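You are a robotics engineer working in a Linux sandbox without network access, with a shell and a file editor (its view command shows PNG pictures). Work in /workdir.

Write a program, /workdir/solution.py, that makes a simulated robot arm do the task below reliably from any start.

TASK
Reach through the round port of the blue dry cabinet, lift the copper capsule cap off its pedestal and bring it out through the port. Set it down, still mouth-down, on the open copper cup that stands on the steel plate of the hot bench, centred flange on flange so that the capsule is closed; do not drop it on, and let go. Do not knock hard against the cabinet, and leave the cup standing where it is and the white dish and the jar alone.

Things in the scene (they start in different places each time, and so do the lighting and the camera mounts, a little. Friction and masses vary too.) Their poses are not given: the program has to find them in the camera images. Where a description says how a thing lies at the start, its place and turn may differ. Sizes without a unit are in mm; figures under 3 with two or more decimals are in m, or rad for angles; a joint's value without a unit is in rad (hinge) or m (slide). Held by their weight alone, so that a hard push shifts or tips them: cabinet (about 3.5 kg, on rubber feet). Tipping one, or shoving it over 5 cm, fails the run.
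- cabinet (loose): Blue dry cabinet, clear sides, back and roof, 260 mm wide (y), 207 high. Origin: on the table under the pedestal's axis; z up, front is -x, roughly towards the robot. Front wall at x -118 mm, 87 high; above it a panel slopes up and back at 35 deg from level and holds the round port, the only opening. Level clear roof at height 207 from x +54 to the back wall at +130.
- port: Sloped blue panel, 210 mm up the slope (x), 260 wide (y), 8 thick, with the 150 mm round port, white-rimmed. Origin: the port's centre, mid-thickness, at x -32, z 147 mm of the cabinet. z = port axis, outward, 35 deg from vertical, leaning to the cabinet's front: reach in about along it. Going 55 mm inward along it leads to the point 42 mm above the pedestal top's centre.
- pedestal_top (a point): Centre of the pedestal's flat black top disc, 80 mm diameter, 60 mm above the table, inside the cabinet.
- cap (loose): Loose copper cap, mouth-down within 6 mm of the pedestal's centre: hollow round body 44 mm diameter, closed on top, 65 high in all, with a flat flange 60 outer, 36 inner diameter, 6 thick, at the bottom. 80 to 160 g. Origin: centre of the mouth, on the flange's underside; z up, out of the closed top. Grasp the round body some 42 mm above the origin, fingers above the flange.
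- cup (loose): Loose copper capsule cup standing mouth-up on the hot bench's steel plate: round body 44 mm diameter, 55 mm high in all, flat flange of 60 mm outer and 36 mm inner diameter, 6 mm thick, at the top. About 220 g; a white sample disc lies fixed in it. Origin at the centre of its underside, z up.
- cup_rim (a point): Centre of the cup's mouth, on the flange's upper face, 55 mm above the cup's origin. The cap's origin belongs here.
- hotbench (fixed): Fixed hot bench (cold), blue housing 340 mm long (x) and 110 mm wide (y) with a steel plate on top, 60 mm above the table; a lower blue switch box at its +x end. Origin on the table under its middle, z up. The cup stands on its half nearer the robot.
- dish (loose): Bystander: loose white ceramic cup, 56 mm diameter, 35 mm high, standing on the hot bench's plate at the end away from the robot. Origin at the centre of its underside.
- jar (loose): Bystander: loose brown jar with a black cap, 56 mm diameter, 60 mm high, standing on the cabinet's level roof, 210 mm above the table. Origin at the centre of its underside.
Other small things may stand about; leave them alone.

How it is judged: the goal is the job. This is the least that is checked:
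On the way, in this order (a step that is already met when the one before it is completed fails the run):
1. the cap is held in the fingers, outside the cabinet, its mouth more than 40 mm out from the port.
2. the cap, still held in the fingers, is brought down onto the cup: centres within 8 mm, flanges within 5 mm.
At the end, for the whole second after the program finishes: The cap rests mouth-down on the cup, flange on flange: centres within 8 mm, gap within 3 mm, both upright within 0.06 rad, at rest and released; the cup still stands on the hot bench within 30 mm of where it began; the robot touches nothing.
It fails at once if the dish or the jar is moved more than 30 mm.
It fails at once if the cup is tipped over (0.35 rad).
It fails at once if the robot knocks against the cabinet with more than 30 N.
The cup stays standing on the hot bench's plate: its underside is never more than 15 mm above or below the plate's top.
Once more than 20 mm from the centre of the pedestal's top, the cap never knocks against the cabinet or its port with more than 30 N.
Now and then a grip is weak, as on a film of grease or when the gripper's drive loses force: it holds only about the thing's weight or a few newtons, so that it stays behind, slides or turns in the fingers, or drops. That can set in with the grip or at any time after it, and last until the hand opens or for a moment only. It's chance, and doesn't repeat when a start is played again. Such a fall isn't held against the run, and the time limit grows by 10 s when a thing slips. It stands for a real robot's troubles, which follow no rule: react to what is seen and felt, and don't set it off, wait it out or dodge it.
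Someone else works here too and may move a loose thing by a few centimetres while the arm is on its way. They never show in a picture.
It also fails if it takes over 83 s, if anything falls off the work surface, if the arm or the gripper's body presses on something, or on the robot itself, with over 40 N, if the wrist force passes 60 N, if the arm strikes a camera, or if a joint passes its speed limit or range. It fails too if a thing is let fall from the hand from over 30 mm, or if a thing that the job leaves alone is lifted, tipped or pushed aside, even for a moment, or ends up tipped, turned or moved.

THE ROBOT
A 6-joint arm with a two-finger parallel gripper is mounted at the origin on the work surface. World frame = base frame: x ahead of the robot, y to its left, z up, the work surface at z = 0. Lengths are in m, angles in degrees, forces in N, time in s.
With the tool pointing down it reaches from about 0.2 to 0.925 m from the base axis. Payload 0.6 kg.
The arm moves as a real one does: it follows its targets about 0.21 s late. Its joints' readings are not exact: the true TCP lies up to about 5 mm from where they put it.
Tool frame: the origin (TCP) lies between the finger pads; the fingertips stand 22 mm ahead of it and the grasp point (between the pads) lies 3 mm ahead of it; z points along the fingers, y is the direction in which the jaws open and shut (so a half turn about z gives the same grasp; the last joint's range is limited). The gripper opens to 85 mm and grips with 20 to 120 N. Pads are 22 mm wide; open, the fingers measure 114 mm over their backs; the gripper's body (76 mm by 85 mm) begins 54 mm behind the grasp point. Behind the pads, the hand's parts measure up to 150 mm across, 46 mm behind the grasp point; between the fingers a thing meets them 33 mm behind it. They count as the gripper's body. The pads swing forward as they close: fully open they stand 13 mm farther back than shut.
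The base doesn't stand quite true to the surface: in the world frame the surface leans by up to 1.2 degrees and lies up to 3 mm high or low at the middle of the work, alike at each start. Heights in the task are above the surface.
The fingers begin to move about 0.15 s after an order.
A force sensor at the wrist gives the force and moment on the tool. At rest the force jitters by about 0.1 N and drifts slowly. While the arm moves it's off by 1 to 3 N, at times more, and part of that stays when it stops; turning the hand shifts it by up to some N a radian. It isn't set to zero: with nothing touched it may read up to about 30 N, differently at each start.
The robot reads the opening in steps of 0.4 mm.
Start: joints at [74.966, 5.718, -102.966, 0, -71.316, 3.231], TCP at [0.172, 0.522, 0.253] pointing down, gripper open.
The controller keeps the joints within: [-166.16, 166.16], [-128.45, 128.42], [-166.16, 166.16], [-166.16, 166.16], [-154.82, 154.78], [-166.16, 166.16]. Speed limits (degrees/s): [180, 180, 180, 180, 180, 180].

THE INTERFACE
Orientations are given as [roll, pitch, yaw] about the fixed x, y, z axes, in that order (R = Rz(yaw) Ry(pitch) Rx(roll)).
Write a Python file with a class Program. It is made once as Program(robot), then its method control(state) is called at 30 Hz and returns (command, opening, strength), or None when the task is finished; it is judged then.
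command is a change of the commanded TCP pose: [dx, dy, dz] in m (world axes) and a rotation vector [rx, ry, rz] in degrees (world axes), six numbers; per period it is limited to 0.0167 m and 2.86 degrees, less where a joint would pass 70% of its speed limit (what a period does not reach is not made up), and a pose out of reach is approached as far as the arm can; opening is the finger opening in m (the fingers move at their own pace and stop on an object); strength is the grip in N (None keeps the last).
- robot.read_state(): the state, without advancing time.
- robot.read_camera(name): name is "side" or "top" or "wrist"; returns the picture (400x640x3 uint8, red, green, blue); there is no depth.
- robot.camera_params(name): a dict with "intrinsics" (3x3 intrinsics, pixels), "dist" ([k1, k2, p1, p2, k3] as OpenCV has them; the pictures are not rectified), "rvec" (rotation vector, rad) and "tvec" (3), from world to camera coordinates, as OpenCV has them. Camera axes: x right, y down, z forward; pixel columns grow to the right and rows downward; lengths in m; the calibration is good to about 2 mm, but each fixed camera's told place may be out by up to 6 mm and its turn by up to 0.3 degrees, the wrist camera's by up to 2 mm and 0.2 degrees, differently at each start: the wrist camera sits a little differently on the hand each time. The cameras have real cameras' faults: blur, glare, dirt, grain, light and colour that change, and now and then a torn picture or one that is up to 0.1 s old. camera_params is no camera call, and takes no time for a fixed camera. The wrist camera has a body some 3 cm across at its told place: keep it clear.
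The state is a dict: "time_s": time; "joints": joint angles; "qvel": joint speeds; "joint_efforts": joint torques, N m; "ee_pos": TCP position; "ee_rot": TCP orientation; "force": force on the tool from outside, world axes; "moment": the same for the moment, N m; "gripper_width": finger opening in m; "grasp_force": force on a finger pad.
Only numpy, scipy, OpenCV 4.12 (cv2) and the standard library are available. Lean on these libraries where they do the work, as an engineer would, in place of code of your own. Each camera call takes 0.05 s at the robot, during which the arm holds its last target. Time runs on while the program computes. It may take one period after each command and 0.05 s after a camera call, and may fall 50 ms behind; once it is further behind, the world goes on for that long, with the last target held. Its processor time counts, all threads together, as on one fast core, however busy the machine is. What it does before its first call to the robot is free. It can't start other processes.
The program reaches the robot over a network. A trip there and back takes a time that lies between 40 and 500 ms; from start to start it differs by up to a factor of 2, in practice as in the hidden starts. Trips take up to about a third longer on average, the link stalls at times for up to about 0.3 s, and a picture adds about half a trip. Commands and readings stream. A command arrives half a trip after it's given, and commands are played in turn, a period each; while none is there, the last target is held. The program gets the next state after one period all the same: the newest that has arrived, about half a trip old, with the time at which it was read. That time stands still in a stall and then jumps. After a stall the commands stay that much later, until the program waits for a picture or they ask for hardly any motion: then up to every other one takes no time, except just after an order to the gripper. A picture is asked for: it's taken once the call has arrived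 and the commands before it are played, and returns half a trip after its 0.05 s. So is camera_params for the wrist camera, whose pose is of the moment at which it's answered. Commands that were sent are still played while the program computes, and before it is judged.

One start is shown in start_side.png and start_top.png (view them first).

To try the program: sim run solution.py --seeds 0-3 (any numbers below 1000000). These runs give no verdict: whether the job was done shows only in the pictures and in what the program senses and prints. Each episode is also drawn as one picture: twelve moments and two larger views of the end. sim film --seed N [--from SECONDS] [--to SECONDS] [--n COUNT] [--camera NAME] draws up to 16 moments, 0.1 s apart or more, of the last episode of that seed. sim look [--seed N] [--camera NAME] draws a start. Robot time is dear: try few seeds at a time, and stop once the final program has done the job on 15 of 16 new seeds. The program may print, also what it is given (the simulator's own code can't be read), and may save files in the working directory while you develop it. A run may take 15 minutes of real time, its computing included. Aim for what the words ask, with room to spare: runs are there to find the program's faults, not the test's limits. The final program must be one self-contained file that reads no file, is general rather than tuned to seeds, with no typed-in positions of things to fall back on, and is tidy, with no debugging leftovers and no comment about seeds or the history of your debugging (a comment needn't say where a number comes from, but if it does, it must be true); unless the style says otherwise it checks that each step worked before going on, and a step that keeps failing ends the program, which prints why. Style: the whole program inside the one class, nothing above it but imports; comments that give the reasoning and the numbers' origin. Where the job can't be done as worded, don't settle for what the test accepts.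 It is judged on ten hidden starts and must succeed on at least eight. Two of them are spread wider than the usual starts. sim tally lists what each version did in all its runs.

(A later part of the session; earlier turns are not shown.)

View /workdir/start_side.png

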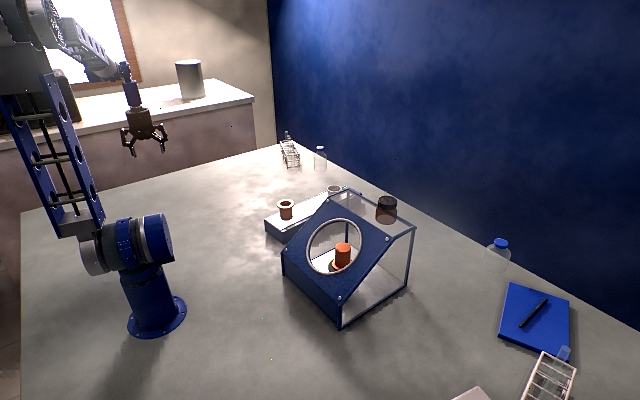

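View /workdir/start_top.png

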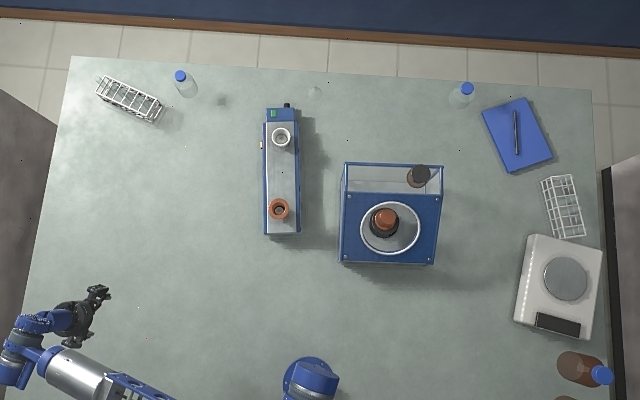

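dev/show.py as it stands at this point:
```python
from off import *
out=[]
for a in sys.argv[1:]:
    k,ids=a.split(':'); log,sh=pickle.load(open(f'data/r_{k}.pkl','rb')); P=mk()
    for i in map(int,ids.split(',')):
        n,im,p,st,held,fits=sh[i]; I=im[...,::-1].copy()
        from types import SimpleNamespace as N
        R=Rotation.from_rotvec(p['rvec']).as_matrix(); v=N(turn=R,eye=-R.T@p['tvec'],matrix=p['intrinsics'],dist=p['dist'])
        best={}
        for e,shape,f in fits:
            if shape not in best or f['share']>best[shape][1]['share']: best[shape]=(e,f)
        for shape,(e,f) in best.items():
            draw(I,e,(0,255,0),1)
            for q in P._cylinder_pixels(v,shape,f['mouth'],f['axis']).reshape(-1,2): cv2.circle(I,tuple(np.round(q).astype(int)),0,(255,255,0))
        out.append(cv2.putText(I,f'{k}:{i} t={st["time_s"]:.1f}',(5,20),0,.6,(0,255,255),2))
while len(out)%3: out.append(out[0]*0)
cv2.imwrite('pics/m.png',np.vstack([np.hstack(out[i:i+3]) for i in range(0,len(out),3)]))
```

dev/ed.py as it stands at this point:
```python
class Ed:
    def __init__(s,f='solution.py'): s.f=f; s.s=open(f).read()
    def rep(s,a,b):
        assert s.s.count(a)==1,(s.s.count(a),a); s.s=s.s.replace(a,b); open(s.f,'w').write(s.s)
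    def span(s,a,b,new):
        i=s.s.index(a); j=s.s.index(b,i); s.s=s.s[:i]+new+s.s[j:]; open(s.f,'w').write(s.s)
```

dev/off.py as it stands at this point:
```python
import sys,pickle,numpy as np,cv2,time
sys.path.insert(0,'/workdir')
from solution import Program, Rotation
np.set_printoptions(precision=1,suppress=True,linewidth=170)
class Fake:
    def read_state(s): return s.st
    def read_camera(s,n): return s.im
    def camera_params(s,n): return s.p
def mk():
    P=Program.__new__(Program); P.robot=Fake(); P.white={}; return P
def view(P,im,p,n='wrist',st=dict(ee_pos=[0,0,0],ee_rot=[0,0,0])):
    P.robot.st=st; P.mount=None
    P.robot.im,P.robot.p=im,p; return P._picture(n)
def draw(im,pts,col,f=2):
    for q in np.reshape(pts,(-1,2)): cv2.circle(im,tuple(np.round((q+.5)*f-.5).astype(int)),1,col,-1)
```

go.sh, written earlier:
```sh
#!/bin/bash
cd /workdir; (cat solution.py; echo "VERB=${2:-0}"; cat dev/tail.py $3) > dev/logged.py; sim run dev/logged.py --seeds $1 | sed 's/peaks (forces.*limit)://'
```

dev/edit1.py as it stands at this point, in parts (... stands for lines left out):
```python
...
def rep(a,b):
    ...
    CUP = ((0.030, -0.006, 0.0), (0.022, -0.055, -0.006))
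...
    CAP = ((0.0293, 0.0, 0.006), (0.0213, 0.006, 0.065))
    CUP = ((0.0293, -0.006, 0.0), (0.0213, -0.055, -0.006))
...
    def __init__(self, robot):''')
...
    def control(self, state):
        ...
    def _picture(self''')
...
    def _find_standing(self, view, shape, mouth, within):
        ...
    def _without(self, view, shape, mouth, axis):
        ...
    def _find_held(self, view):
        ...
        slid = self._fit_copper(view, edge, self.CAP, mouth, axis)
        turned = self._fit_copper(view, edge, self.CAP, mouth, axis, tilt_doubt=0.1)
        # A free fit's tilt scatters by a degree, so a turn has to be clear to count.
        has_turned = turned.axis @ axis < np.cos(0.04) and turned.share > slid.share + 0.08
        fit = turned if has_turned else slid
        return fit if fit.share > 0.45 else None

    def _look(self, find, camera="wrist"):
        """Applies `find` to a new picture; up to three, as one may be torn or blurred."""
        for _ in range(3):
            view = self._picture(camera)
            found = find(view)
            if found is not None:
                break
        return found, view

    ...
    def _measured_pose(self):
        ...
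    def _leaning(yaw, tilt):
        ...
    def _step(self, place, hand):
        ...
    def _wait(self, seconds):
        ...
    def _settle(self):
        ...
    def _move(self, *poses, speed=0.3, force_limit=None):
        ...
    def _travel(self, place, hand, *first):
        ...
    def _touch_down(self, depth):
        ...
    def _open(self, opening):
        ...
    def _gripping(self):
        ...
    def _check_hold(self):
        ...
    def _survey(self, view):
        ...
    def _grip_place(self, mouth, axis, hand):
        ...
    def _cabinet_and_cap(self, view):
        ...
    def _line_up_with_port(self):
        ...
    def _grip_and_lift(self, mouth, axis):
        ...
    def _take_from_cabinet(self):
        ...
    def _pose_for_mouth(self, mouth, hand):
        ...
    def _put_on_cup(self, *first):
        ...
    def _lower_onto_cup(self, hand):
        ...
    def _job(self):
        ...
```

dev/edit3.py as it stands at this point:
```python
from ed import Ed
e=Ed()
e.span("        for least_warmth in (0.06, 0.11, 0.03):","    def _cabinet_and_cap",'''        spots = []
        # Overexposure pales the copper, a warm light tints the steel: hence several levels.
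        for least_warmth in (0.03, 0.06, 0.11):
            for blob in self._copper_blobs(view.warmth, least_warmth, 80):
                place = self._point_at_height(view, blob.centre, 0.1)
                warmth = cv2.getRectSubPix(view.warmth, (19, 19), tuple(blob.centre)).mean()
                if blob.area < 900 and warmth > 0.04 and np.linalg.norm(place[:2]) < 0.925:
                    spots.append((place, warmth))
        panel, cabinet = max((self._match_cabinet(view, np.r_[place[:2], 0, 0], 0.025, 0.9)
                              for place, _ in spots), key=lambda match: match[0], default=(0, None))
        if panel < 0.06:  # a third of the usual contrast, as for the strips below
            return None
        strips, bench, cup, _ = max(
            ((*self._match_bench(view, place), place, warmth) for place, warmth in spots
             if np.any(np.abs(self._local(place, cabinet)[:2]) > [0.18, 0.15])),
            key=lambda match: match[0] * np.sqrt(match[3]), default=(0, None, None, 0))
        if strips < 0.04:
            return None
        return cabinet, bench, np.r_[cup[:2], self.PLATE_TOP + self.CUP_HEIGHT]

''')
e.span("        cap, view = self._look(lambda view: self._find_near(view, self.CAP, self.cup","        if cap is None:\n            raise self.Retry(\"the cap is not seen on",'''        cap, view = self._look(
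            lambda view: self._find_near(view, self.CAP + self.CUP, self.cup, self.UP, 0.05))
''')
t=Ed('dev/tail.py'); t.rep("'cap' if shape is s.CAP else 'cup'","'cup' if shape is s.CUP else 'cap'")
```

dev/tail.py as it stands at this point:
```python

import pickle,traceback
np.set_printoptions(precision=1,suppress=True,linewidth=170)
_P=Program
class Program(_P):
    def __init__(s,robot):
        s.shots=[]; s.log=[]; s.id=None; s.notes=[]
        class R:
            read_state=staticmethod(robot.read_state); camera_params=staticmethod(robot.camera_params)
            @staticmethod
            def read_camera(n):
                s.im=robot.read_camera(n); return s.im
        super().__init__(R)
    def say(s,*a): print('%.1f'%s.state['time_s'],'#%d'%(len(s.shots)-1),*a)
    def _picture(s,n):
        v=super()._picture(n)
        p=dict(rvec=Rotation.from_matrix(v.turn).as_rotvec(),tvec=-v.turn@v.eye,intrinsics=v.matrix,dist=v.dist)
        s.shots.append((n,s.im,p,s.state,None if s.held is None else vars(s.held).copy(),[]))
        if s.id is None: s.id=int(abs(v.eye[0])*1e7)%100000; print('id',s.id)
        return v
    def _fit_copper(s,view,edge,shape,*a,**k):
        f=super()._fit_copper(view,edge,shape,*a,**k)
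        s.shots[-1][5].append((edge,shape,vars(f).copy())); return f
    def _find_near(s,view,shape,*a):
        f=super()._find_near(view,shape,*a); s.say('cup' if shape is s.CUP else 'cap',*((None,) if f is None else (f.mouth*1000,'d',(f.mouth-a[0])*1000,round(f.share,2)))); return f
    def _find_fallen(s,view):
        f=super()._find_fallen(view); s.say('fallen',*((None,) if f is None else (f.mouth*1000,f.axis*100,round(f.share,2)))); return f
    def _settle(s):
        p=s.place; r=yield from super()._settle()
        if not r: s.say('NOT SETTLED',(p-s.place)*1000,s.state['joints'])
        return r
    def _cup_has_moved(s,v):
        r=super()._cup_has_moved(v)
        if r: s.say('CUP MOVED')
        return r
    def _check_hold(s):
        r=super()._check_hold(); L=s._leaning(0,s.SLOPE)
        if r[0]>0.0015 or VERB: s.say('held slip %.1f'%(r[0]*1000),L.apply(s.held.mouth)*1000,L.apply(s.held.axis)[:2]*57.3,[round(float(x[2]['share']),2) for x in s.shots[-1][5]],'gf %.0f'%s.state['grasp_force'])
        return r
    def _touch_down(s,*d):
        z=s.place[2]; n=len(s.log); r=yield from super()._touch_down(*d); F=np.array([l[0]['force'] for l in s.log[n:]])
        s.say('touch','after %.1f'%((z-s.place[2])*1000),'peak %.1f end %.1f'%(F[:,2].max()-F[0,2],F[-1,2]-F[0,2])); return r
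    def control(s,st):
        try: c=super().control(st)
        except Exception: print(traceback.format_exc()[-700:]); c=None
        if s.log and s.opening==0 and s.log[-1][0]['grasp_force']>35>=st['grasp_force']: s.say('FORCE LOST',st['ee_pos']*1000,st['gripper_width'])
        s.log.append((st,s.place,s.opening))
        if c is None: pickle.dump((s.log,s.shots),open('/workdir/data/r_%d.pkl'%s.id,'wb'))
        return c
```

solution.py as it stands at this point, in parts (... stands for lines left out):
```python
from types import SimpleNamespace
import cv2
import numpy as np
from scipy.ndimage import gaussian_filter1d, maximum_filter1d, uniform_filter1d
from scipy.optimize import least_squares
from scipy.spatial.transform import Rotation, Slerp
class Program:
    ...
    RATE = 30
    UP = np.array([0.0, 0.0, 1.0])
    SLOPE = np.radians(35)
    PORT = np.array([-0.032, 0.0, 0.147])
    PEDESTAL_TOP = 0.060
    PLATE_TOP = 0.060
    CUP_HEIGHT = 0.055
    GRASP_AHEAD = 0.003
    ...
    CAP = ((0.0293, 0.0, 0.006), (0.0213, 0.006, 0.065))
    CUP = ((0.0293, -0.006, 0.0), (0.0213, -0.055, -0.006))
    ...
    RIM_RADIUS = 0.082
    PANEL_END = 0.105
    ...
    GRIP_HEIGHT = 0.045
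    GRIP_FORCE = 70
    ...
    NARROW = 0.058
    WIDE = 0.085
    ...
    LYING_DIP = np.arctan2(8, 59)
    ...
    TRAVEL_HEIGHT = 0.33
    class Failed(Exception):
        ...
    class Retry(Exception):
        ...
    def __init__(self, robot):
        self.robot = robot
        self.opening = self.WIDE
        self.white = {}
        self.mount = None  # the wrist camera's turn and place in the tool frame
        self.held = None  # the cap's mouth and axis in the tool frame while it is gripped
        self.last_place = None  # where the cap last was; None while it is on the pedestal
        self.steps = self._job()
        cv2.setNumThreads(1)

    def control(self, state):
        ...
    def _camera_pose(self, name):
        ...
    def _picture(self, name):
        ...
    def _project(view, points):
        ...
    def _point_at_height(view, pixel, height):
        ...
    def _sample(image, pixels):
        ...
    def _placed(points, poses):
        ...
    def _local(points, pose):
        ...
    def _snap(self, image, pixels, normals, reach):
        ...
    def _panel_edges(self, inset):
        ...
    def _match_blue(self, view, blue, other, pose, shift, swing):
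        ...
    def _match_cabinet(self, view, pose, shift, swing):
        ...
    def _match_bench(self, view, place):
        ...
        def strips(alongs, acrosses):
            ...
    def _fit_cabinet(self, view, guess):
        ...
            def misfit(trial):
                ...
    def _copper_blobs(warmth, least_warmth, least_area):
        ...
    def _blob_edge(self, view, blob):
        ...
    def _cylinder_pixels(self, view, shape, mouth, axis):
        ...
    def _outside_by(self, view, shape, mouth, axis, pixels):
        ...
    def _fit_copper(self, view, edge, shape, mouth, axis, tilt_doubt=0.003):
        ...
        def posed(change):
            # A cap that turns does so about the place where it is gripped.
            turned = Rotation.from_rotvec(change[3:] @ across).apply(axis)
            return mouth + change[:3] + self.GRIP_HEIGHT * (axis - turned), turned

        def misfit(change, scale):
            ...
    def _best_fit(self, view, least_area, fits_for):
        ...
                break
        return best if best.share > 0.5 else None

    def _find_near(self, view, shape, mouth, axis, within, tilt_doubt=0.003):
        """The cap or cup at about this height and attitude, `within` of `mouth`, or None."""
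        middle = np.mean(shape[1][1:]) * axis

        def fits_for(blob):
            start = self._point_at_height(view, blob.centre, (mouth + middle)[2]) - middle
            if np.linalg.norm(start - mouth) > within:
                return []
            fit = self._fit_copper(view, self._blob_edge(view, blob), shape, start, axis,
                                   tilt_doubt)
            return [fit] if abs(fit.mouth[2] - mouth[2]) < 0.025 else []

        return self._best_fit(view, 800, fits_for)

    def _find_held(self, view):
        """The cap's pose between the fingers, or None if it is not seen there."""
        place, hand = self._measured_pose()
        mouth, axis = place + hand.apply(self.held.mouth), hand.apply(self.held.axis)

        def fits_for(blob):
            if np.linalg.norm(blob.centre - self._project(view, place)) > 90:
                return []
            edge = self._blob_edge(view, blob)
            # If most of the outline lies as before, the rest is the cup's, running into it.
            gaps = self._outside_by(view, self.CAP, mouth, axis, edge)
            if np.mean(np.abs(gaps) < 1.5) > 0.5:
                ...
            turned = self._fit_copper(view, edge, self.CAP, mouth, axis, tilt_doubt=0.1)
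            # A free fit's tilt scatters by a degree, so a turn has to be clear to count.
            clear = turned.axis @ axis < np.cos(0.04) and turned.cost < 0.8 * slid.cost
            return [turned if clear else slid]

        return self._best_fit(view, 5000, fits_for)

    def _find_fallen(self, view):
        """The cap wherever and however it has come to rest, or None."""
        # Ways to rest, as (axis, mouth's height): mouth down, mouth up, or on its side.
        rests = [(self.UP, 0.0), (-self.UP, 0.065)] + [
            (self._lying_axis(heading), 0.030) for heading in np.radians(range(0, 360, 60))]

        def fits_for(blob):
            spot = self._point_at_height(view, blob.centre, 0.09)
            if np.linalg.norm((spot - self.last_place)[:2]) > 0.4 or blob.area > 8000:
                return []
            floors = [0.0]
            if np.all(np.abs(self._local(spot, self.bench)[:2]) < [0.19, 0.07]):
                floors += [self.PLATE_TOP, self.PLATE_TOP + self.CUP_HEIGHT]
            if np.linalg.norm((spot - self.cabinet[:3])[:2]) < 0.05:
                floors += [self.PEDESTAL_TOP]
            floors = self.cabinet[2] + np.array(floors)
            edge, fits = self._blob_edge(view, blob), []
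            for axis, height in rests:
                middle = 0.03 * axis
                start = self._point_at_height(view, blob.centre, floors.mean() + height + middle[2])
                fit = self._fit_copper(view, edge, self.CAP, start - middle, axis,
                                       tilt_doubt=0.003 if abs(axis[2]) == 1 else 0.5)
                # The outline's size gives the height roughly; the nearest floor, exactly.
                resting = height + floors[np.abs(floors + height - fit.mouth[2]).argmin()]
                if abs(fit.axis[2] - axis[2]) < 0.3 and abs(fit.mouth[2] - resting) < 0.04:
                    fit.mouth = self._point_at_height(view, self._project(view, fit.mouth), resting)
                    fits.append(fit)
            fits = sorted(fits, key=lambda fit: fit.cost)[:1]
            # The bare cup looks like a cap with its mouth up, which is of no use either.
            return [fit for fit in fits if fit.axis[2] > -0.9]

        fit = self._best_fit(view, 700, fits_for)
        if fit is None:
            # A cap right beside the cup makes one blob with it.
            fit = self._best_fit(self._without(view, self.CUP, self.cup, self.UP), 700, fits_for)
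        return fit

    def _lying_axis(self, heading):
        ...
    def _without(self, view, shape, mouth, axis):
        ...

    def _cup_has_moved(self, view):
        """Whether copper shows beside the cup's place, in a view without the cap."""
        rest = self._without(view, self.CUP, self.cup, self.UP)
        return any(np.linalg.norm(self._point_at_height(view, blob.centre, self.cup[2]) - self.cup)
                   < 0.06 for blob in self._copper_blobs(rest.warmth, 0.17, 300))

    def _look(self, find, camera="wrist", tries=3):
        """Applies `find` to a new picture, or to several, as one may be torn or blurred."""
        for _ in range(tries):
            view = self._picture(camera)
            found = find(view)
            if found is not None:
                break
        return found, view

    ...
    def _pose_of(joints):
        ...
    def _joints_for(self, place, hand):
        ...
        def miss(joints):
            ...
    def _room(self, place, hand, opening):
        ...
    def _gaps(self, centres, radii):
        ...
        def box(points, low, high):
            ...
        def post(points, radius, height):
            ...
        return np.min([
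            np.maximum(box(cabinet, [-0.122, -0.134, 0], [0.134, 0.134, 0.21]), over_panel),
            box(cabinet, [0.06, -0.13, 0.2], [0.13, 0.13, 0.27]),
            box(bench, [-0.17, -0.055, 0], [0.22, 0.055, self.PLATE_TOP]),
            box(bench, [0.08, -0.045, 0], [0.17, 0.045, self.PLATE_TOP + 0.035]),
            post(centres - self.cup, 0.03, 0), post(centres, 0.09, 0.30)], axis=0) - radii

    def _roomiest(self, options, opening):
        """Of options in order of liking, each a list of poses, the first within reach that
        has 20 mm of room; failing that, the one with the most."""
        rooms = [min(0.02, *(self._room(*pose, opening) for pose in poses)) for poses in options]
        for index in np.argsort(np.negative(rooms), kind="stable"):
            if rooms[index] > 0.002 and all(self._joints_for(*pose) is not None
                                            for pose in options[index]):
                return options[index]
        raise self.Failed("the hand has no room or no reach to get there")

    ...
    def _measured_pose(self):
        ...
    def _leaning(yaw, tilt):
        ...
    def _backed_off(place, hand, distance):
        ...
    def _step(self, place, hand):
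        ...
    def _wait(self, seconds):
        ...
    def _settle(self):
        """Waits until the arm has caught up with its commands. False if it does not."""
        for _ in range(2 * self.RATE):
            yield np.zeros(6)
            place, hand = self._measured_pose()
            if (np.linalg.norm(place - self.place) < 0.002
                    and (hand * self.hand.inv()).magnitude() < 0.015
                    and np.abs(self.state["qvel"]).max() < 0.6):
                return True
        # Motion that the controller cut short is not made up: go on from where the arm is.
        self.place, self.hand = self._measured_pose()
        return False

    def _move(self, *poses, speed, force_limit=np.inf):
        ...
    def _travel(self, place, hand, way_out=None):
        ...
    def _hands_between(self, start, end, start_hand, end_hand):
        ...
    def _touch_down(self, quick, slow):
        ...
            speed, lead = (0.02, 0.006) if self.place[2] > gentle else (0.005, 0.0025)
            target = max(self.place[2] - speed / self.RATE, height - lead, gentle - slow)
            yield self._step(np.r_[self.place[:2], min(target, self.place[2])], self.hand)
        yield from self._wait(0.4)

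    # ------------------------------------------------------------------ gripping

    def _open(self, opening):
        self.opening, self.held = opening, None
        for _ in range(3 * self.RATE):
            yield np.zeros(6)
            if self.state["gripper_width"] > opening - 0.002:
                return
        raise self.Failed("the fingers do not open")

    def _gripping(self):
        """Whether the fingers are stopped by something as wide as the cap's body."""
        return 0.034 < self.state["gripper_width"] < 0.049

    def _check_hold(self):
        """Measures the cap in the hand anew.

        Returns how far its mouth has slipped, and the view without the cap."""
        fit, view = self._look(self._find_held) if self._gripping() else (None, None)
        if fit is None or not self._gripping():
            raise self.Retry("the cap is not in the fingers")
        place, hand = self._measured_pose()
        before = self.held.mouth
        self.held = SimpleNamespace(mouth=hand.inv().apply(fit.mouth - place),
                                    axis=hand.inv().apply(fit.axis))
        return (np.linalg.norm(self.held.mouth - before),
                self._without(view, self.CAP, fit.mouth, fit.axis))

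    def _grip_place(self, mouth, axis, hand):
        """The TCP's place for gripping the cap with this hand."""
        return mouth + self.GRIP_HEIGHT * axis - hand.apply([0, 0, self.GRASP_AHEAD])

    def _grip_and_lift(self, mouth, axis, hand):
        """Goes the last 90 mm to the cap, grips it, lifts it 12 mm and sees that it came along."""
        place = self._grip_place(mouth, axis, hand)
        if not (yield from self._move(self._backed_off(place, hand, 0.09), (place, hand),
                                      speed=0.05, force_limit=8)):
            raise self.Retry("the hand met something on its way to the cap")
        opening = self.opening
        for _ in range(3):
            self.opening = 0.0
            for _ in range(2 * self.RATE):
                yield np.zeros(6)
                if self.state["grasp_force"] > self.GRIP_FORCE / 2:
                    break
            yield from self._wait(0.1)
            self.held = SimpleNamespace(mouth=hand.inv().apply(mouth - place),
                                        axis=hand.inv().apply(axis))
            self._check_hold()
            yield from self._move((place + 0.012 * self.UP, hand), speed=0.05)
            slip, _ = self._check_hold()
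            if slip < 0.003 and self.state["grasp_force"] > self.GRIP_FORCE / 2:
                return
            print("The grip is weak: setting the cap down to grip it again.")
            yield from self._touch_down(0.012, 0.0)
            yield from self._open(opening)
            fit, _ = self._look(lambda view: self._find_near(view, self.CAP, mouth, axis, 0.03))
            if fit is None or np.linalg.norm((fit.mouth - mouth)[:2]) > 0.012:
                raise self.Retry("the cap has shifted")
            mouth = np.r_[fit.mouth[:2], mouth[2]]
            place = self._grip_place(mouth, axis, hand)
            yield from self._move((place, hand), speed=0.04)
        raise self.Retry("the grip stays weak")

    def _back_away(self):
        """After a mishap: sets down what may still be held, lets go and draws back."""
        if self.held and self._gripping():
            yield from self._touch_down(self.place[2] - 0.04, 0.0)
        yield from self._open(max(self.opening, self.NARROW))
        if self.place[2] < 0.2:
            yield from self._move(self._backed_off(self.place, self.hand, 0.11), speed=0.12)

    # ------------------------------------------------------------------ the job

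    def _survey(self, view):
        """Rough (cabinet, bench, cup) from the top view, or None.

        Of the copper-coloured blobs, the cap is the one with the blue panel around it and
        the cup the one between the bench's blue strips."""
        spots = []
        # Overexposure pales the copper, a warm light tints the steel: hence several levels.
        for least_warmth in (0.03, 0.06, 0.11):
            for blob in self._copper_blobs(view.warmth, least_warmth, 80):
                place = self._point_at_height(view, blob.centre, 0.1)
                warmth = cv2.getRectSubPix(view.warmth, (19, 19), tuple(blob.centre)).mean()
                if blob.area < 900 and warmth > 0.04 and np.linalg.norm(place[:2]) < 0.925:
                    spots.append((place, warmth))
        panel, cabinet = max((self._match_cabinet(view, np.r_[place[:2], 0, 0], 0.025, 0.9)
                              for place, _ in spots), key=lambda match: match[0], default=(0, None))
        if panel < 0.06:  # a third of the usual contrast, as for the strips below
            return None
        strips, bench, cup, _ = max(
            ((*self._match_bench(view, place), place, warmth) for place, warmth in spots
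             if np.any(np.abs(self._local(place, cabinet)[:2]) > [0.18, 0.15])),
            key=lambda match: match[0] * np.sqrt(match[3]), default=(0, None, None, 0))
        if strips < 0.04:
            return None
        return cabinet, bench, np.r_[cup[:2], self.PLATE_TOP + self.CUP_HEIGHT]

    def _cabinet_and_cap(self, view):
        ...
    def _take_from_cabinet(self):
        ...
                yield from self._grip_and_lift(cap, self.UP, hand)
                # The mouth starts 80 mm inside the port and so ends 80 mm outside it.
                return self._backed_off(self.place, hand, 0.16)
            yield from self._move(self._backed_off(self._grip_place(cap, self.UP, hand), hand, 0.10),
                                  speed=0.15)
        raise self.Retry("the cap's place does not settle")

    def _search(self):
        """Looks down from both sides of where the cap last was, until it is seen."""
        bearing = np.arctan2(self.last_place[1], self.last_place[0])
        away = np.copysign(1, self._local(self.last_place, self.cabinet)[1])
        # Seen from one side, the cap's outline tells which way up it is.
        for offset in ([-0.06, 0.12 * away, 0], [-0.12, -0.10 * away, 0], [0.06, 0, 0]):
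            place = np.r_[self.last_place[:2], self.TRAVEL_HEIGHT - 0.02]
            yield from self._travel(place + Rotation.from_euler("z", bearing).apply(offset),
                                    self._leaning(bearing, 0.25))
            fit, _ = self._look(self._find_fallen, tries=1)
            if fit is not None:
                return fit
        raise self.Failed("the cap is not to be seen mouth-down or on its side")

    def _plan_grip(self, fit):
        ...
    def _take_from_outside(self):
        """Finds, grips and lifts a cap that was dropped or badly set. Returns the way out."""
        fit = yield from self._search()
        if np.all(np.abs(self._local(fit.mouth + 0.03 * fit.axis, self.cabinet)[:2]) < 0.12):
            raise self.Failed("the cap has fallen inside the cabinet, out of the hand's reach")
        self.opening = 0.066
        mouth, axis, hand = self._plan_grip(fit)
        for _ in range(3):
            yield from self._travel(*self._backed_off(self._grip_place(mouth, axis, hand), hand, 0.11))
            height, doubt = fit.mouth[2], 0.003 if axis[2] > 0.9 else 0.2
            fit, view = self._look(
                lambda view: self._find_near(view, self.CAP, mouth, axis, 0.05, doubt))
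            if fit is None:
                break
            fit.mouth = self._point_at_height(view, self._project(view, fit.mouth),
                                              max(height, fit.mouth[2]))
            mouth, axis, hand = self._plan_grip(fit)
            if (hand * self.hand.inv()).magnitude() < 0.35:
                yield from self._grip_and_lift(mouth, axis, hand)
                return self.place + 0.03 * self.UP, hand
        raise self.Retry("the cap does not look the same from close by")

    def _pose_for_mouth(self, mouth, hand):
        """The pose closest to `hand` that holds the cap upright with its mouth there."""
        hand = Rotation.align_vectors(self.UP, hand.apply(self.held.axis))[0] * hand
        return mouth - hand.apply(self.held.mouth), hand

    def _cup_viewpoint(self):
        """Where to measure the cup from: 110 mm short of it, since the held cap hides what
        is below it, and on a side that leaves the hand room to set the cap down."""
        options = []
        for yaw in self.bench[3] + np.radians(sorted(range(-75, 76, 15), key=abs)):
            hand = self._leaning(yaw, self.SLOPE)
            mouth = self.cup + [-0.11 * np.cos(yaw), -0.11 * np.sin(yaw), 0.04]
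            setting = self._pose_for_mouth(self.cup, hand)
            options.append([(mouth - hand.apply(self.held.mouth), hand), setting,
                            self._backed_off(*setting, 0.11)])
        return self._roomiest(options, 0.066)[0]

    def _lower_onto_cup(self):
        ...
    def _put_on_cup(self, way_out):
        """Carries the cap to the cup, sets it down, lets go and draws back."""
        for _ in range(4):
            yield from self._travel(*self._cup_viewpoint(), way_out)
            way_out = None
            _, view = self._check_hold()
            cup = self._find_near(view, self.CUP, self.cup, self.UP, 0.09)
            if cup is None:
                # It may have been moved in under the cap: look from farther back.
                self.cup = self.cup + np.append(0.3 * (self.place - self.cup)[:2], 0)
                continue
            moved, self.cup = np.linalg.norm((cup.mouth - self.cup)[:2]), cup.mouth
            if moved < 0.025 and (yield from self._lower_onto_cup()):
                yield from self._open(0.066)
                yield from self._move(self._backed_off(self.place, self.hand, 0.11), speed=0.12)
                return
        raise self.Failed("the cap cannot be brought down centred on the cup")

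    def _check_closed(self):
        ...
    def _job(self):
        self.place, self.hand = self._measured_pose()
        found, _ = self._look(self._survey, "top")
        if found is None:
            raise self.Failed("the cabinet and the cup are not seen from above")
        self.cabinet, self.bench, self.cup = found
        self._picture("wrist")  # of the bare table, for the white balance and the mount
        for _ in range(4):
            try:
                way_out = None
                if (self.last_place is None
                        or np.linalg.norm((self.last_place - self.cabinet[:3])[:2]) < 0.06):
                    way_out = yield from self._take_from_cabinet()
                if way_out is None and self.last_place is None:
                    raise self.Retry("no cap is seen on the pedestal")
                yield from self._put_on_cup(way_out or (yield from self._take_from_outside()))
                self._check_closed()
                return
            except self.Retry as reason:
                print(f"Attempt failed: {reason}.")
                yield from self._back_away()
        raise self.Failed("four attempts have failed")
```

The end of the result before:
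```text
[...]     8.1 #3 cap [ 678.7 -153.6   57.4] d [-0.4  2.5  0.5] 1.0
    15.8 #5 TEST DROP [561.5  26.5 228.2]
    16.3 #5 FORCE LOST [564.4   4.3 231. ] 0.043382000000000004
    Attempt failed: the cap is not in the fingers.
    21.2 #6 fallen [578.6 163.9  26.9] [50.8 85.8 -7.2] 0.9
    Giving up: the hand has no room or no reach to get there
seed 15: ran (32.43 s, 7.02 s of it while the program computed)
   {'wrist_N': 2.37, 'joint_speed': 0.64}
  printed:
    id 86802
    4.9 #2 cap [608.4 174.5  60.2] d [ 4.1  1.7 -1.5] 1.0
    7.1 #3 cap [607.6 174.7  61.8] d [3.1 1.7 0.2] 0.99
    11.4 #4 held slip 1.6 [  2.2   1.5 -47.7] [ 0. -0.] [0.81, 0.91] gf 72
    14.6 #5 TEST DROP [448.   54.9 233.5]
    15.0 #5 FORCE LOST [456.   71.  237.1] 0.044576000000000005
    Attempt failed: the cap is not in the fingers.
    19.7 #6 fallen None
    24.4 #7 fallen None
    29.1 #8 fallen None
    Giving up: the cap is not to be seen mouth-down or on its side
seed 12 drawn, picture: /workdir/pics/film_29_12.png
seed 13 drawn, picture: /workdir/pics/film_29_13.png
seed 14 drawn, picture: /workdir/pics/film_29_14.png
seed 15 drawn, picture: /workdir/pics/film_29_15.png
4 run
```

```bash
cd /workdir; python3 dev/show.py 6544:6,11 22881:6 55666:6,7,8 86802:6,7,8
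```

View /workdir/pics/m.png

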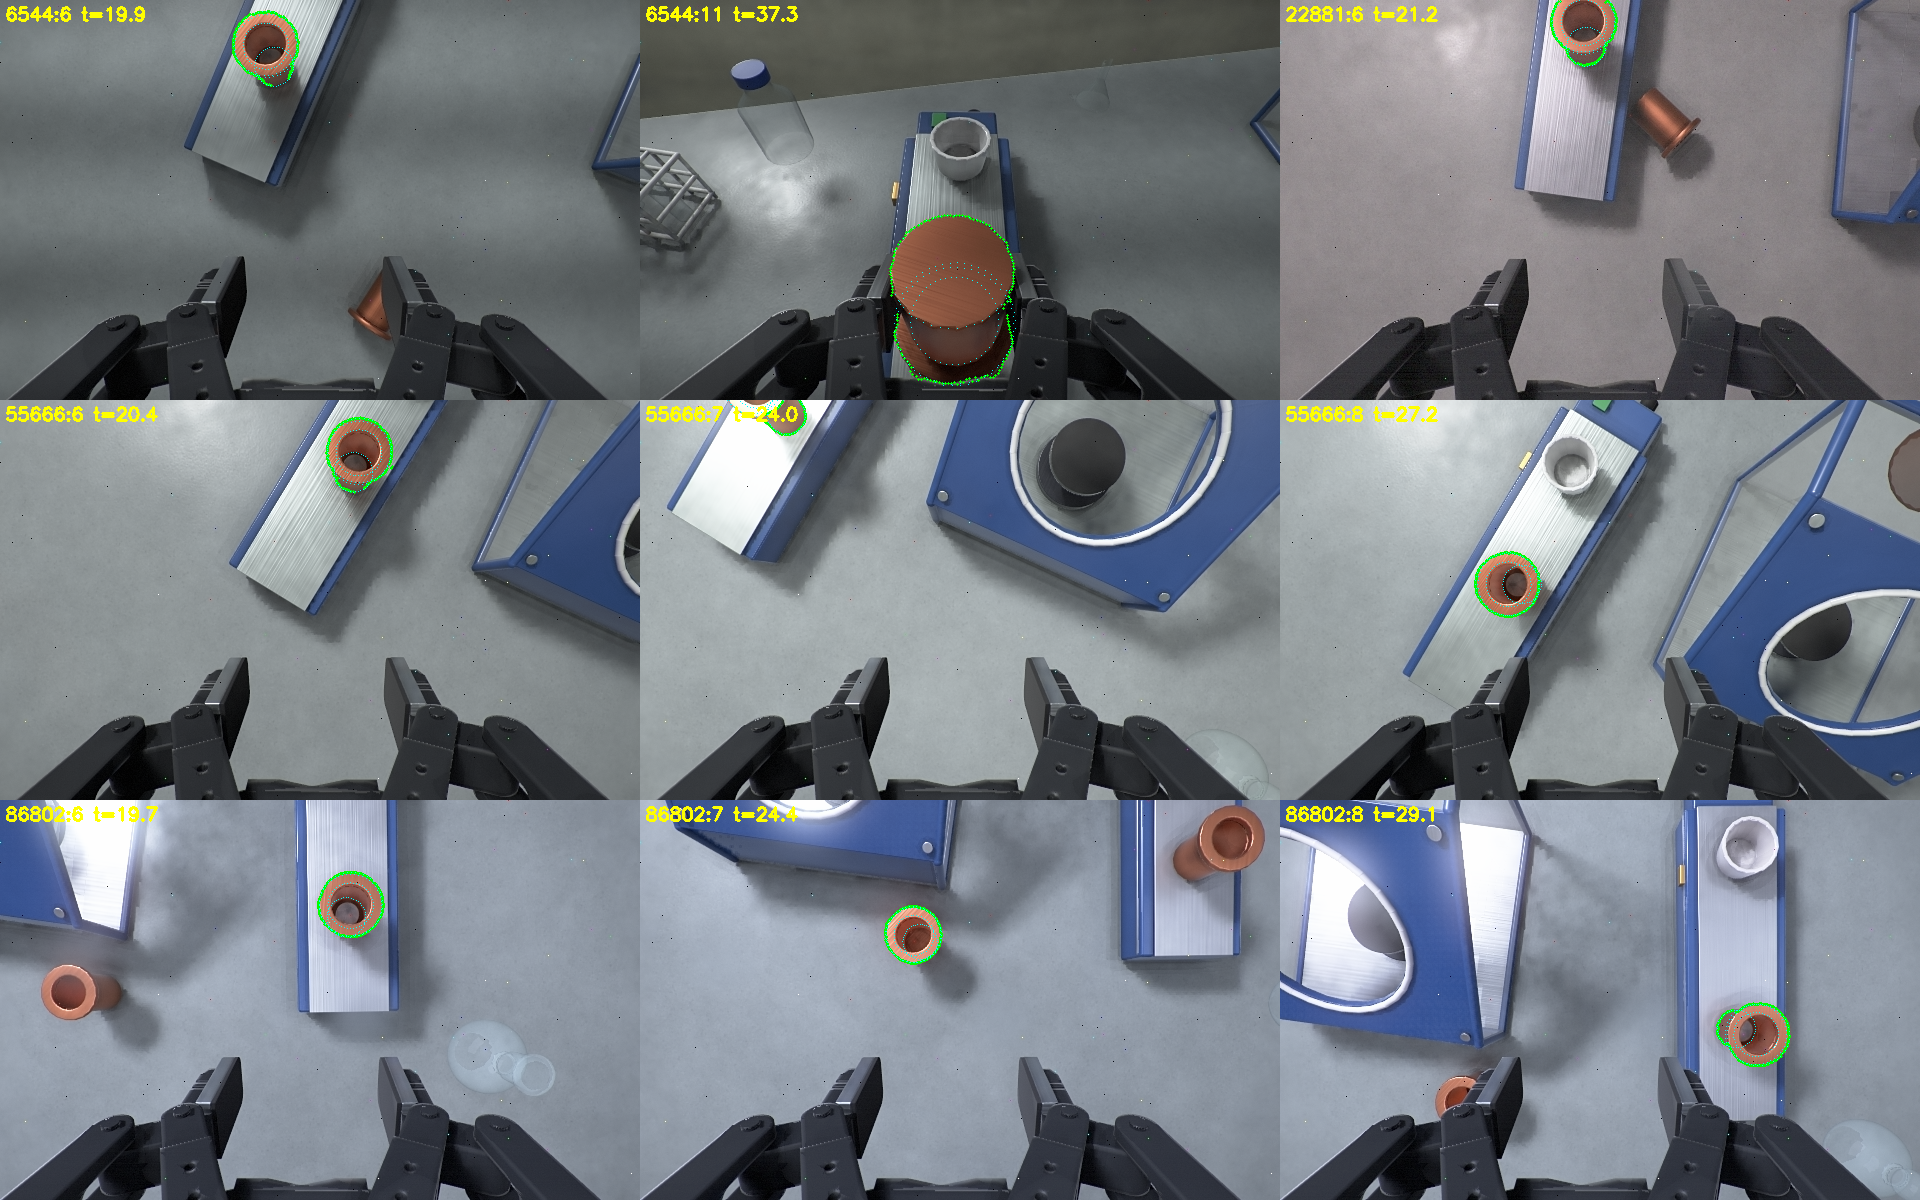

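```bash
cd /workdir; cat > dev/edit4.py <<'E'
from ed import Ed
e=Ed()
e.rep("        self.last_place = None  #","        self.grip_height = self.GRIP_HEIGHT\n        self.last_place = None  #")
e.rep("change[:3] + self.GRIP_HEIGHT *","change[:3] + self.grip_height *")
e.rep("return mouth + self.GRIP_HEIGHT * axis","return mouth + self.grip_height * axis")
e.rep('''    def _find_fallen(self, view):
        """The cap wherever and however it has come to rest, or None."""''','''    def _find_fallen(self, view, place):
        """The cap, however it has come to rest near `place`, or None."""''')
e.span("        def fits_for(blob):\n            spot =","            edge, fits =",'''        floors = [0.0]
        if np.all(np.abs(self._local(place, self.bench)[:2]) < [0.19, 0.07]):
            floors += [self.PLATE_TOP, self.PLATE_TOP + self.CUP_HEIGHT]
        floors = self.cabinet[2] + np.array(floors)

        def fits_for(blob):
            spot = self._point_at_height(view, blob.centre, floors.mean() + 0.03)
            if np.linalg.norm((spot - place)[:2]) > 0.08:
                return []
''')
e.rep('''            fits = sorted(fits, key=lambda fit: fit.cost)[:1]
            # The bare cup looks like a cap with its mouth up, which is of no use either.
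            return [fit for fit in fits if fit.axis[2] > -0.9]
''','''            # The bare cup looks like a cap with its mouth up.
            return [fit for fit in sorted(fits, key=lambda fit: fit.cost)[:1]
                    if fit.axis[2] > -0.9 or np.linalg.norm(fit.mouth - self.cup) > 0.045]
''')
e.span("        fit, view = self._look(self._find_held)","        return (np.linalg.norm(self.held.mouth - before)",'''        fit, view = self._look(self._find_held) if self._gripping() else (None, None)
        if not self._gripping():
            raise self.Retry("the cap is not in the fingers")
        place, hand = self._measured_pose()
        before = self.held.mouth
        if fit is None:
            print("The cap is felt but not clearly seen: keeping its last measured pose.")
        else:
            self.held = SimpleNamespace(mouth=hand.inv().apply(fit.mouth - place),
                                        axis=hand.inv().apply(fit.axis))
        mouth, axis = place + hand.apply(self.held.mouth), hand.apply(self.held.axis)
''')
e.rep('''        return (np.linalg.norm(self.held.mouth - before),
                self._without(view, self.CAP, fit.mouth, fit.axis))''','''        return np.linalg.norm(self.held.mouth - before), self._without(view, self.CAP, mouth, axis)''')
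e.span("    def _back_away","    # -------",'''    def _let_go(self):
        """Opens 7 mm clear of what is held, if anything, and draws back."""
        yield from self._open(max(self.opening, self.NARROW, self.state["gripper_width"] + 0.014)
                              if self.held else self.opening)
        yield from self._move(self._backed_off(self.place, self.hand, 0.11), speed=0.12)

''')
e.rep("yield from self._back_away()","yield from self._let_go()")
e.rep('''                yield from self._open(0.066)
                yield from self._move(self._backed_off(self.place, self.hand, 0.11), speed=0.12)
''','''                yield from self._let_go()
''')
e.span("    def _let_go","    # -------",'''    def _opening_for(self, grip_height):
        """The opening that passes the body, or the 16 mm wider flange if that is gripped."""
        return self.NARROW + (0.016 if grip_height < 0.01 else 0)

    def _let_go(self):
        yield from self._open(self._opening_for(self.grip_height))
        yield from self._move(self._backed_off(self.place, self.hand, 0.11), speed=0.12)

''')
e.rep("        opening = self.opening\n        for _ in range(3):\n            self.opening = 0.0","        for _ in range(3):\n            self.opening = 0.0")
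e.span("    def _open(self","    def _gripping",'''    def _passing_width(self):
        """The opening that passes the body, or the 16 mm wider flange if that is gripped."""
        return self.NARROW + (0.016 if self.grip_height < 0.01 else 0)

    def _open(self):
        self.opening, self.held = self._passing_width(), None
        for _ in range(3 * self.RATE):
            yield np.zeros(6)
            if self.state["gripper_width"] > self.opening - 0.002:
                return
        raise self.Failed("the fingers do not open")

''')
e.span("    def _opening_for","    def _let_go","")
e.rep("self._open(self._opening_for(self.grip_height))","self._open()")
e.rep("self._open(opening)","self._open()")
e.span("    def _roomiest","    # -------",'''    def _roomiest(self, options):
        """Of options in order of liking, each a list of poses, the first within reach that
        has 20 mm of room; failing that the one with the most, or None. Gives its first pose."""
        rooms = [min(0.02, *(self._room(*pose, self._passing_width()) for pose in poses))
                 for poses in options]
        for index in np.argsort(np.negative(rooms), kind="stable"):
            if rooms[index] > 0.002 and all(self._joints_for(*pose) is not None
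                                            for pose in options[index]):
                return options[index][0]
        return None

    @staticmethod
    def _turns_up_to(degrees):
        """Turns both ways in steps of 15 degrees, the smallest first."""
        return np.radians(sorted(range(-degrees, degrees + 1, 15), key=abs))

''')
e.span("    def _survey","        panel, cabinet = max",'''    def _copper_spots(self, view):
        """(place, warmth) of whatever has about the cap's size and colour in the top view."""
        spots = []
        # Overexposure pales the copper, a warm light tints the steel: hence several levels.
        for least_warmth in (0.03, 0.06, 0.11):
            for blob in self._copper_blobs(view.warmth, least_warmth, 80):
                place = self._point_at_height(view, blob.centre, 0.1)
                warmth = cv2.getRectSubPix(view.warmth, (19, 19), tuple(blob.centre)).mean()
                if blob.area < 900 and warmth > 0.04 and np.linalg.norm(place[:2]) < 0.925:
                    spots.append((place, warmth))
        return spots

    def _survey(self, view):
        """Rough (cabinet, bench, cup) from the top view, or None.

        Of the copper-coloured spots, the cap is the one with the blue panel around it and
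        the cup the one between the bench's blue strips."""
        spots = self._copper_spots(view)
''')
e.span("    def _search","    def _pose_for_mouth",'''    def _new_spot(self, view):
        """Where the top view has gained most copper since the start, or None."""
        best, most = None, 0.06
        for place, warmth in self._copper_spots(view):
            pixel = tuple(self._project(view, place))
            gain = warmth - max(0, cv2.getRectSubPix(self.first_view.warmth, (19, 19), pixel).mean())
            if gain > most and np.linalg.norm(place - self.cup) > 0.05:
                best, most = place, gain
        return best

    def _search(self):
        """The pose of a cap that has left the hand: roughly from above, then from the wrist."""
        place = self.last_place
        # Let go lower than this, it was standing on something or just above the cup.
        if place[2] > 0.195 or np.linalg.norm((place - self.cup)[:2]) > 0.03 and place[2] > 0.06:
            place = self._new_spot(self._picture("top"))
            if place is None:
                yield from self._travel(*self.first_pose)  # the arm may be hiding it
                place = self._new_spot(self._picture("top"))
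            if place is None:
                place = self.cup  # on or against the cup it makes no spot of its own
        if np.all(np.abs(self._local(place, self.cabinet)[:2]) < 0.11):
            raise self.Failed("the cap has fallen inside the cabinet, out of the hand's reach")
        bearing = np.arctan2(place[1], place[0])
        away = np.copysign(1, self._local(place, self.cabinet)[1])
        # Seen from one side, the cap's outline tells which way up it is.
        for aside in (0.1 * away, -0.1 * away):
            offset = Rotation.from_euler("z", bearing).apply([-0.07, aside, 0])
            yield from self._travel(np.r_[place[:2], self.TRAVEL_HEIGHT - 0.02] + offset,
                                    self._leaning(bearing, 0.2))
            fit = self._find_fallen(self._picture("wrist"), place)
            if fit is not None:
                return fit
        raise self.Failed("the cap is nowhere to be seen")

    def _approach(self, mouth, axis, hand):
        """The pose that grips the cap, and two on the way there."""
        place = self._grip_place(mouth, axis, hand)
        return [self._backed_off(place, hand, distance) for distance in (0, 0.05, 0.11)]

    def _hand_for_lying(self, axis, tilt, roll=0.0):
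        """The hand that comes from above at `tilt` degrees to a lying cap's closed end."""
        lying = Rotation.align_vectors([axis, -self.UP], [self.UP, [1, 0, 0]], [np.inf, 1])[0]
        return lying * self._leaning(roll, np.radians(tilt))

    def _plan_grip(self, fit):
        """Chooses the grip's height, and (mouth, axis, hand), for a cap outside the cabinet."""
        yaws = self.bench[3] + self._turns_up_to(120)
        if fit.axis[2] > 0.9:
            mouth, axis = fit.mouth, self.UP
            grips = [(self.GRIP_HEIGHT,
                      [self._leaning(yaw, tilt) for tilt in (self.SLOPE, 0.25) for yaw in yaws])]
        elif fit.axis[2] < -0.9:
            # By the flange, leaning by half of the turn that will lay the cap on its side.
            mouth, axis = fit.mouth, -self.UP
            grips = [(0.003, [self._leaning(yaw, np.pi / 4) for yaw in yaws])]
        else:
            # Taken 3 mm above its axis, so that the fingertips stay off the floor.
            mouth = fit.mouth + 0.003 * self.UP
            axis = self._lying_axis(np.arctan2(fit.axis[1], fit.axis[0]))
            # Best from the closed end, so that the hand still points downwards with the cap
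            # upright; under 52 degrees the camera comes too low. Otherwise from straight above.
            slanted = [self._hand_for_lying(axis, tilt, roll)
                       for tilt in (52, 62) for roll in (0, 0.15, -0.15)]
            steep = [self._hand_for_lying(axis, tilt) * Rotation.from_euler("z", turn)
                     for turn in (0, np.pi) for tilt in (98, 108)]
            grips = [(self.GRIP_HEIGHT, slanted), (0.035, steep), (0.003, steep)]
        for self.grip_height, hands in grips:
            pose = self._roomiest([self._approach(mouth, axis, hand) for hand in hands])
            if pose is not None:
                self.opening = self._passing_width()
                return mouth, axis, pose[1]
        raise self.Failed("the hand has no room or no reach where the cap lies")

    def _take_from_outside(self):
        """Finds, grips and lifts a cap that was dropped or badly set. Returns the way out."""
        fit = yield from self._search()
        mouth, axis, hand = self._plan_grip(fit)
        for _ in range(3):
            yield from self._travel(*self._approach(mouth, axis, hand)[-1])
            height, doubt = fit.mouth[2], 0.003 if abs(axis[2]) > 0.9 else 0.2
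            fit, view = self._look(
                lambda view: self._find_near(view, self.CAP, mouth, axis, 0.05, doubt))
            if fit is None:
                break
            fit.mouth = self._point_at_height(view, self._project(view, fit.mouth),
                                              max(height, fit.mouth[2]))
            mouth, axis, hand = self._plan_grip(fit)
            if (hand * self.hand.inv()).magnitude() < 0.35:
                yield from self._grip_and_lift(mouth, axis, hand)
                # Beyond 70 degrees to the cap's axis the hand would be too low at the cup.
                if -self.held.axis[2] < np.cos(np.radians(70)):
                    yield from self._lay_down()
                    raise self.Retry("the cap had to be laid down for a better grip")
                return self.place + 0.03 * self.UP, hand
        raise self.Retry("the cap does not look the same from close by")

    def _lay_down(self):
        """Lays the cap on its side on the free table between the robot, the cabinet and the
        bench, turned so that it can be taken again from its closed end."""
        middle = (self.cabinet + self.bench)[:2]
        options = []
        for turn in self._turns_up_to(180)[::3]:
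            hand = self._leaning(self.hand.as_euler("xyz")[2] + turn, 0)
            hanging = hand.apply(self.held.axis)
            axis = self._lying_axis(np.arctan2(hanging[1], hanging[0]))
            hand = Rotation.align_vectors(axis, hanging)[0] * hand
            for share in (0.7, 0.55):
                mouth = np.r_[share * middle, self.cabinet[2] + 0.030]
                place = mouth - hand.apply(self.held.mouth)
                options.append([(place + 0.025 * self.UP, hand), (place, hand),
                                self._backed_off(place, hand, 0.11),
                                *self._approach(mouth, axis, self._hand_for_lying(axis, 52))])
        pose = self._roomiest(options)
        if pose is None:
            raise self.Failed("there is no room to lay the cap down")
        yield from self._travel(*pose)
        yield from self._touch_down(0.018, 0.016)

''')
e.rep("self.bench[3] + np.radians(sorted(range(-75, 76, 15), key=abs))","self.bench[3] + self._turns_up_to(75)")
e.rep("        return self._roomiest(options, 0.066)[0]\n",'''        pose = self._roomiest(options)
        if pose is None:
            raise self.Failed("the hand has no room or no reach at the cup")
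        return pose
''')
e.rep('''        self.place, self.hand = self._measured_pose()
        found, _ = self._look(self._survey''','''        self.place, self.hand = self.first_pose = self._measured_pose()
        found, self.first_view = self._look(self._survey''')
e.rep('''camera="wrist", tries=3):
        """Applies `find` to a new picture, or to several, as one may be torn or blurred."""
        for _ in range(tries):''','''camera="wrist"):
        """Applies `find` to a new picture; to up to three, as one may be torn or blurred."""
        for _ in range(3):''')
t=Ed('dev/tail.py'); t.rep("_find_fallen(s,view)","_find_fallen(s,view,pl)"); t.rep("_find_fallen(view); s.say('fallen',","_find_fallen(view,pl); s.say('fallen',pl*1000,")
E
python3 dev/edit4.py
cat > dev/t7.py <<'E'
from off import *
log,sh=pickle.load(open('data/r_86802.pkl','rb')); P=mk(); v=view(P,sh[6][1],sh[6][2])
log,sh=pickle.load(open('data/r_55666.pkl','rb')); w=view(P,sh[7][1],sh[7][2])
d=pickle.load(open('data/start5.pkl','rb')); s=view(P,*d['side'],'side')
for z in (.08,.1,.12,.14,.16): print(z,P._point_at_height(v,np.array([535.,275]),z)*1000,P._point_at_height(s,np.array([320.,313]),z)*1000)
E
python3 dev/t7.py; dev/go.sh 13-16 0 dev/drop.py
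```

```text
0.08 [ 259.  -371.7   80. ] [ 311.2 -294.    80. ]
0.1 [ 265.3 -360.   100. ] [ 301.3 -308.6  100. ]
0.12 [ 271.7 -348.4  120. ] [ 291.4 -323.1  120. ]
0.14 [ 278.  -336.8  140. ] [ 281.5 -337.7  140. ]
0.16 [ 284.4 -325.2  160. ] [ 271.7 -352.2  160. ]
seed 13: ran (32.56 s, 2.05 s of it while the program computed)
   {'wrist_N': 2.98, 'joint_speed': 0.46}
  printed:
    id 55666
    5.4 #2 cap [564.7 -79.4  61.6] d [ 2.5 -2.   0.9] 1.0
    7.5 #3 cap [564.8 -78.8  61.1] d [ 2.6 -1.9  0.9] 1.0
    14.8 #5 TEST DROP [454.   29.3 237.3]
    15.3 #5 FORCE LOST [458.5  11.4 239.3] 0.044576000000000005
    Attempt failed: the cap is not in the fingers.
    27.2 #8 fallen [513.8 251.  115. ] None
    30.4 #9 fallen [513.8 251.  115. ] None
    Giving up: the cap is nowhere to be seen
seed 14: stopped at 83.00 s: out of time (83.0 s, 2.12 s of it while the program computed)
   {'wrist_N': 8.0, 'joint_speed': 0.68}
  printed:
    id 22881
    5.9 #2 cap [ 678.9 -154.    57. ] d [-0.4  2.5  0.1] 1.0
    8.1 #3 cap [ 678.8 -153.6   57.1] d [-0.2  2.5  0.1] 1.0
    15.7 #5 TEST DROP [561.4  26.9 240. ]
    16.3 #5 FORCE LOST [563.1  14.6 241.3] 0.048158000000000006
    Attempt failed: the cap is not in the fingers.
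    23.7 #7 fallen [579.1 192.3 100. ] [582.3 168.8  27. ] [ 59.   79.8 -12.3] 0.97
    26.9 #8 cap [581.  169.1  27.4] d [-1.3  0.3 -2.6] 0.95
    42.6 #10 touch after 22.9 peak 8.7 end 8.7
    Attempt failed: the cap had to be laid down for a better grip.
    50.3 #11 fallen [699.9 102.4  27.3] [725.8  81.6  27. ] [-78.6  61.3  -8.5] 1.0
    55.8 #12 cap [728.8  81.6  26.2] d [ 3.  -0.1 -3.8] 1.0
    60.2 #13 held slip 3.8 [-16.   -0.5 -45.2] [26.  0.] [0.51, 0.53, 0.45, 0.45, 0.24, 0.45] gf 71
    67.9 #15 cup [647.  293.3 112.1] d [ 8.1 -7.8 -2.9] 0.91
    71.2 #15 NOT SETTLED [13.   1.  -2.2] [  30.6    9.8 -126.4 -118.6  -23.8  134.3]
    77.1 #16 touch after 30.8 peak 7.0 end 6.9
    82.7 #17 NOT SETTLED [-14.8  -0.6   2.4] [  36.3    3.5 -123.6  -50.   -25.3   71.2]
seed 15: ran (61.52 s, 1.37 s of it while the program computed)
   {'wrist_N': 4.69, 'joint_speed': 0.64}
  printed:
    id 86802
    4.9 #2 cap [608.5 174.5  60.2] d [ 4.2  1.7 -1.6] 1.0
    7.1 #3 cap [607.6 174.7  61.8] d [3.2 1.7 0.1] 0.99
    11.3 #4 held slip 1.6 [  2.1   1.5 -47.8] [ 0. -0.] [0.85, 0.93] gf 72
    14.5 #5 TEST DROP [448.   55.  233.7]
    14.9 #5 FORCE LOST [456.   71.1 237.3] 0.044576000000000005
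    Attempt failed: the cap is not in the fingers.
    22.1 #7 fallen [387.7 106.9 100. ] [392.6 105.5  66.7] [  -0.     0.4 -100. ] 0.86
    25.9 #8 cap [393.1 107.1  68.6] d [0.5 1.6 1.8] 0.93
    Attempt failed: the cap is not in the fingers.
    36.1 #10 fallen [389.3 110.6 100. ] [394.  109.3  66.7] [  -0.     0.4 -100. ] 0.88
    39.9 #11 cap [394.3 111.2  68.8] d [0.3 1.9 2.1] 0.93
    Attempt failed: the cap is not in the fingers.
    49.9 #13 fallen [391.  114.2 100. ] [396.1 113.   66.7] [  -0.     0.4 -100. ] 0.87
    53.7 #14 cap [396.3 114.9  69. ] d [0.3 2.  2.3] 0.94
    Attempt failed: the cap is not in the fingers.
    Giving up: four attempts have failed
seed 16: ran (76.53 s, 2.54 s of it while the program computed)
   {'wrist_N': 7.97, 'joint_speed': 0.46}
  printed:
    id 21194
    5.7 #2 cap [ 555.4 -212.3   58.6] d [ 1.8 -2.5 -0.5] 1.0
    7.8 #3 cap [ 555.1 -211.8   59.6] d [ 1.5 -2.5  0.5] 1.0
    15.3 #5 TEST DROP [421.1 -51.7 233.4]
    15.9 #5 FORCE LOST [425.  -64.1 235.8] 0.046964000000000006
    Attempt failed: the cap is not in the fingers.
    23.0 #7 fallen [453.1 103.4 100. ] [450.9  85.8  29. ] [ 53.3  82.8 -17.4] 1.0
    26.3 #8 cap [450.6  85.3  29.3] d [-0.3 -0.6 -2.7] 0.97
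    The cap is felt but not clearly seen: keeping its last measured pose.
    The cap is felt but not clearly seen: keeping its last measured pose.
    43.5 #14 touch after 25.3 peak 9.1 end 7.7
    Attempt failed: the cap had to be laid down for a better grip.
    49.4 #15 fallen [732.4  60.7  27. ] [714.2  32.6  29. ] [ 51.8  83.9 -16.5] 1.0
    53.5 #16 cap [714.9  32.4  26.9] d [ 0.6 -0.2 -5.1] 0.98
    57.7 #17 held slip 6.8 [ -7.7   0.3 -51.2] [16.8 -0. ] [0.82, 0.81] gf 71
    64.0 #19 cup [458.3 264.2 113.4] d [ 6.   3.7 -1.6] 0.93
    66.5 #20 held slip 1.9 [ -8.2   0.3 -50.9] [16.8 -0. ] [0.65, 0.61, 0.64, 0.63, 0.58, 0.57] gf 71
    71.4 #20 touch after 25.2 peak 9.0 end 8.1
    71.9 #21 held slip 2.6 [-10.6   1.5 -50.7] [19.6 -1.2] [0.65, 0.69, 0.61, 0.65, 0.55, 0.63] gf 71
    75.0 #22 cap [456.6 263.8 119.2] d [-1.7 -0.4  5.8] 0.87
    Capsule closed, centres 1.7 mm apart.
seed 13 drawn, picture: /workdir/pics/film_33_13.png
seed 14 drawn, picture: /workdir/pics/film_33_14.png
seed 15 drawn, picture: /workdir/pics/film_33_15.png
seed 16 drawn, picture: /workdir/pics/film_33_16.png
4 run
```

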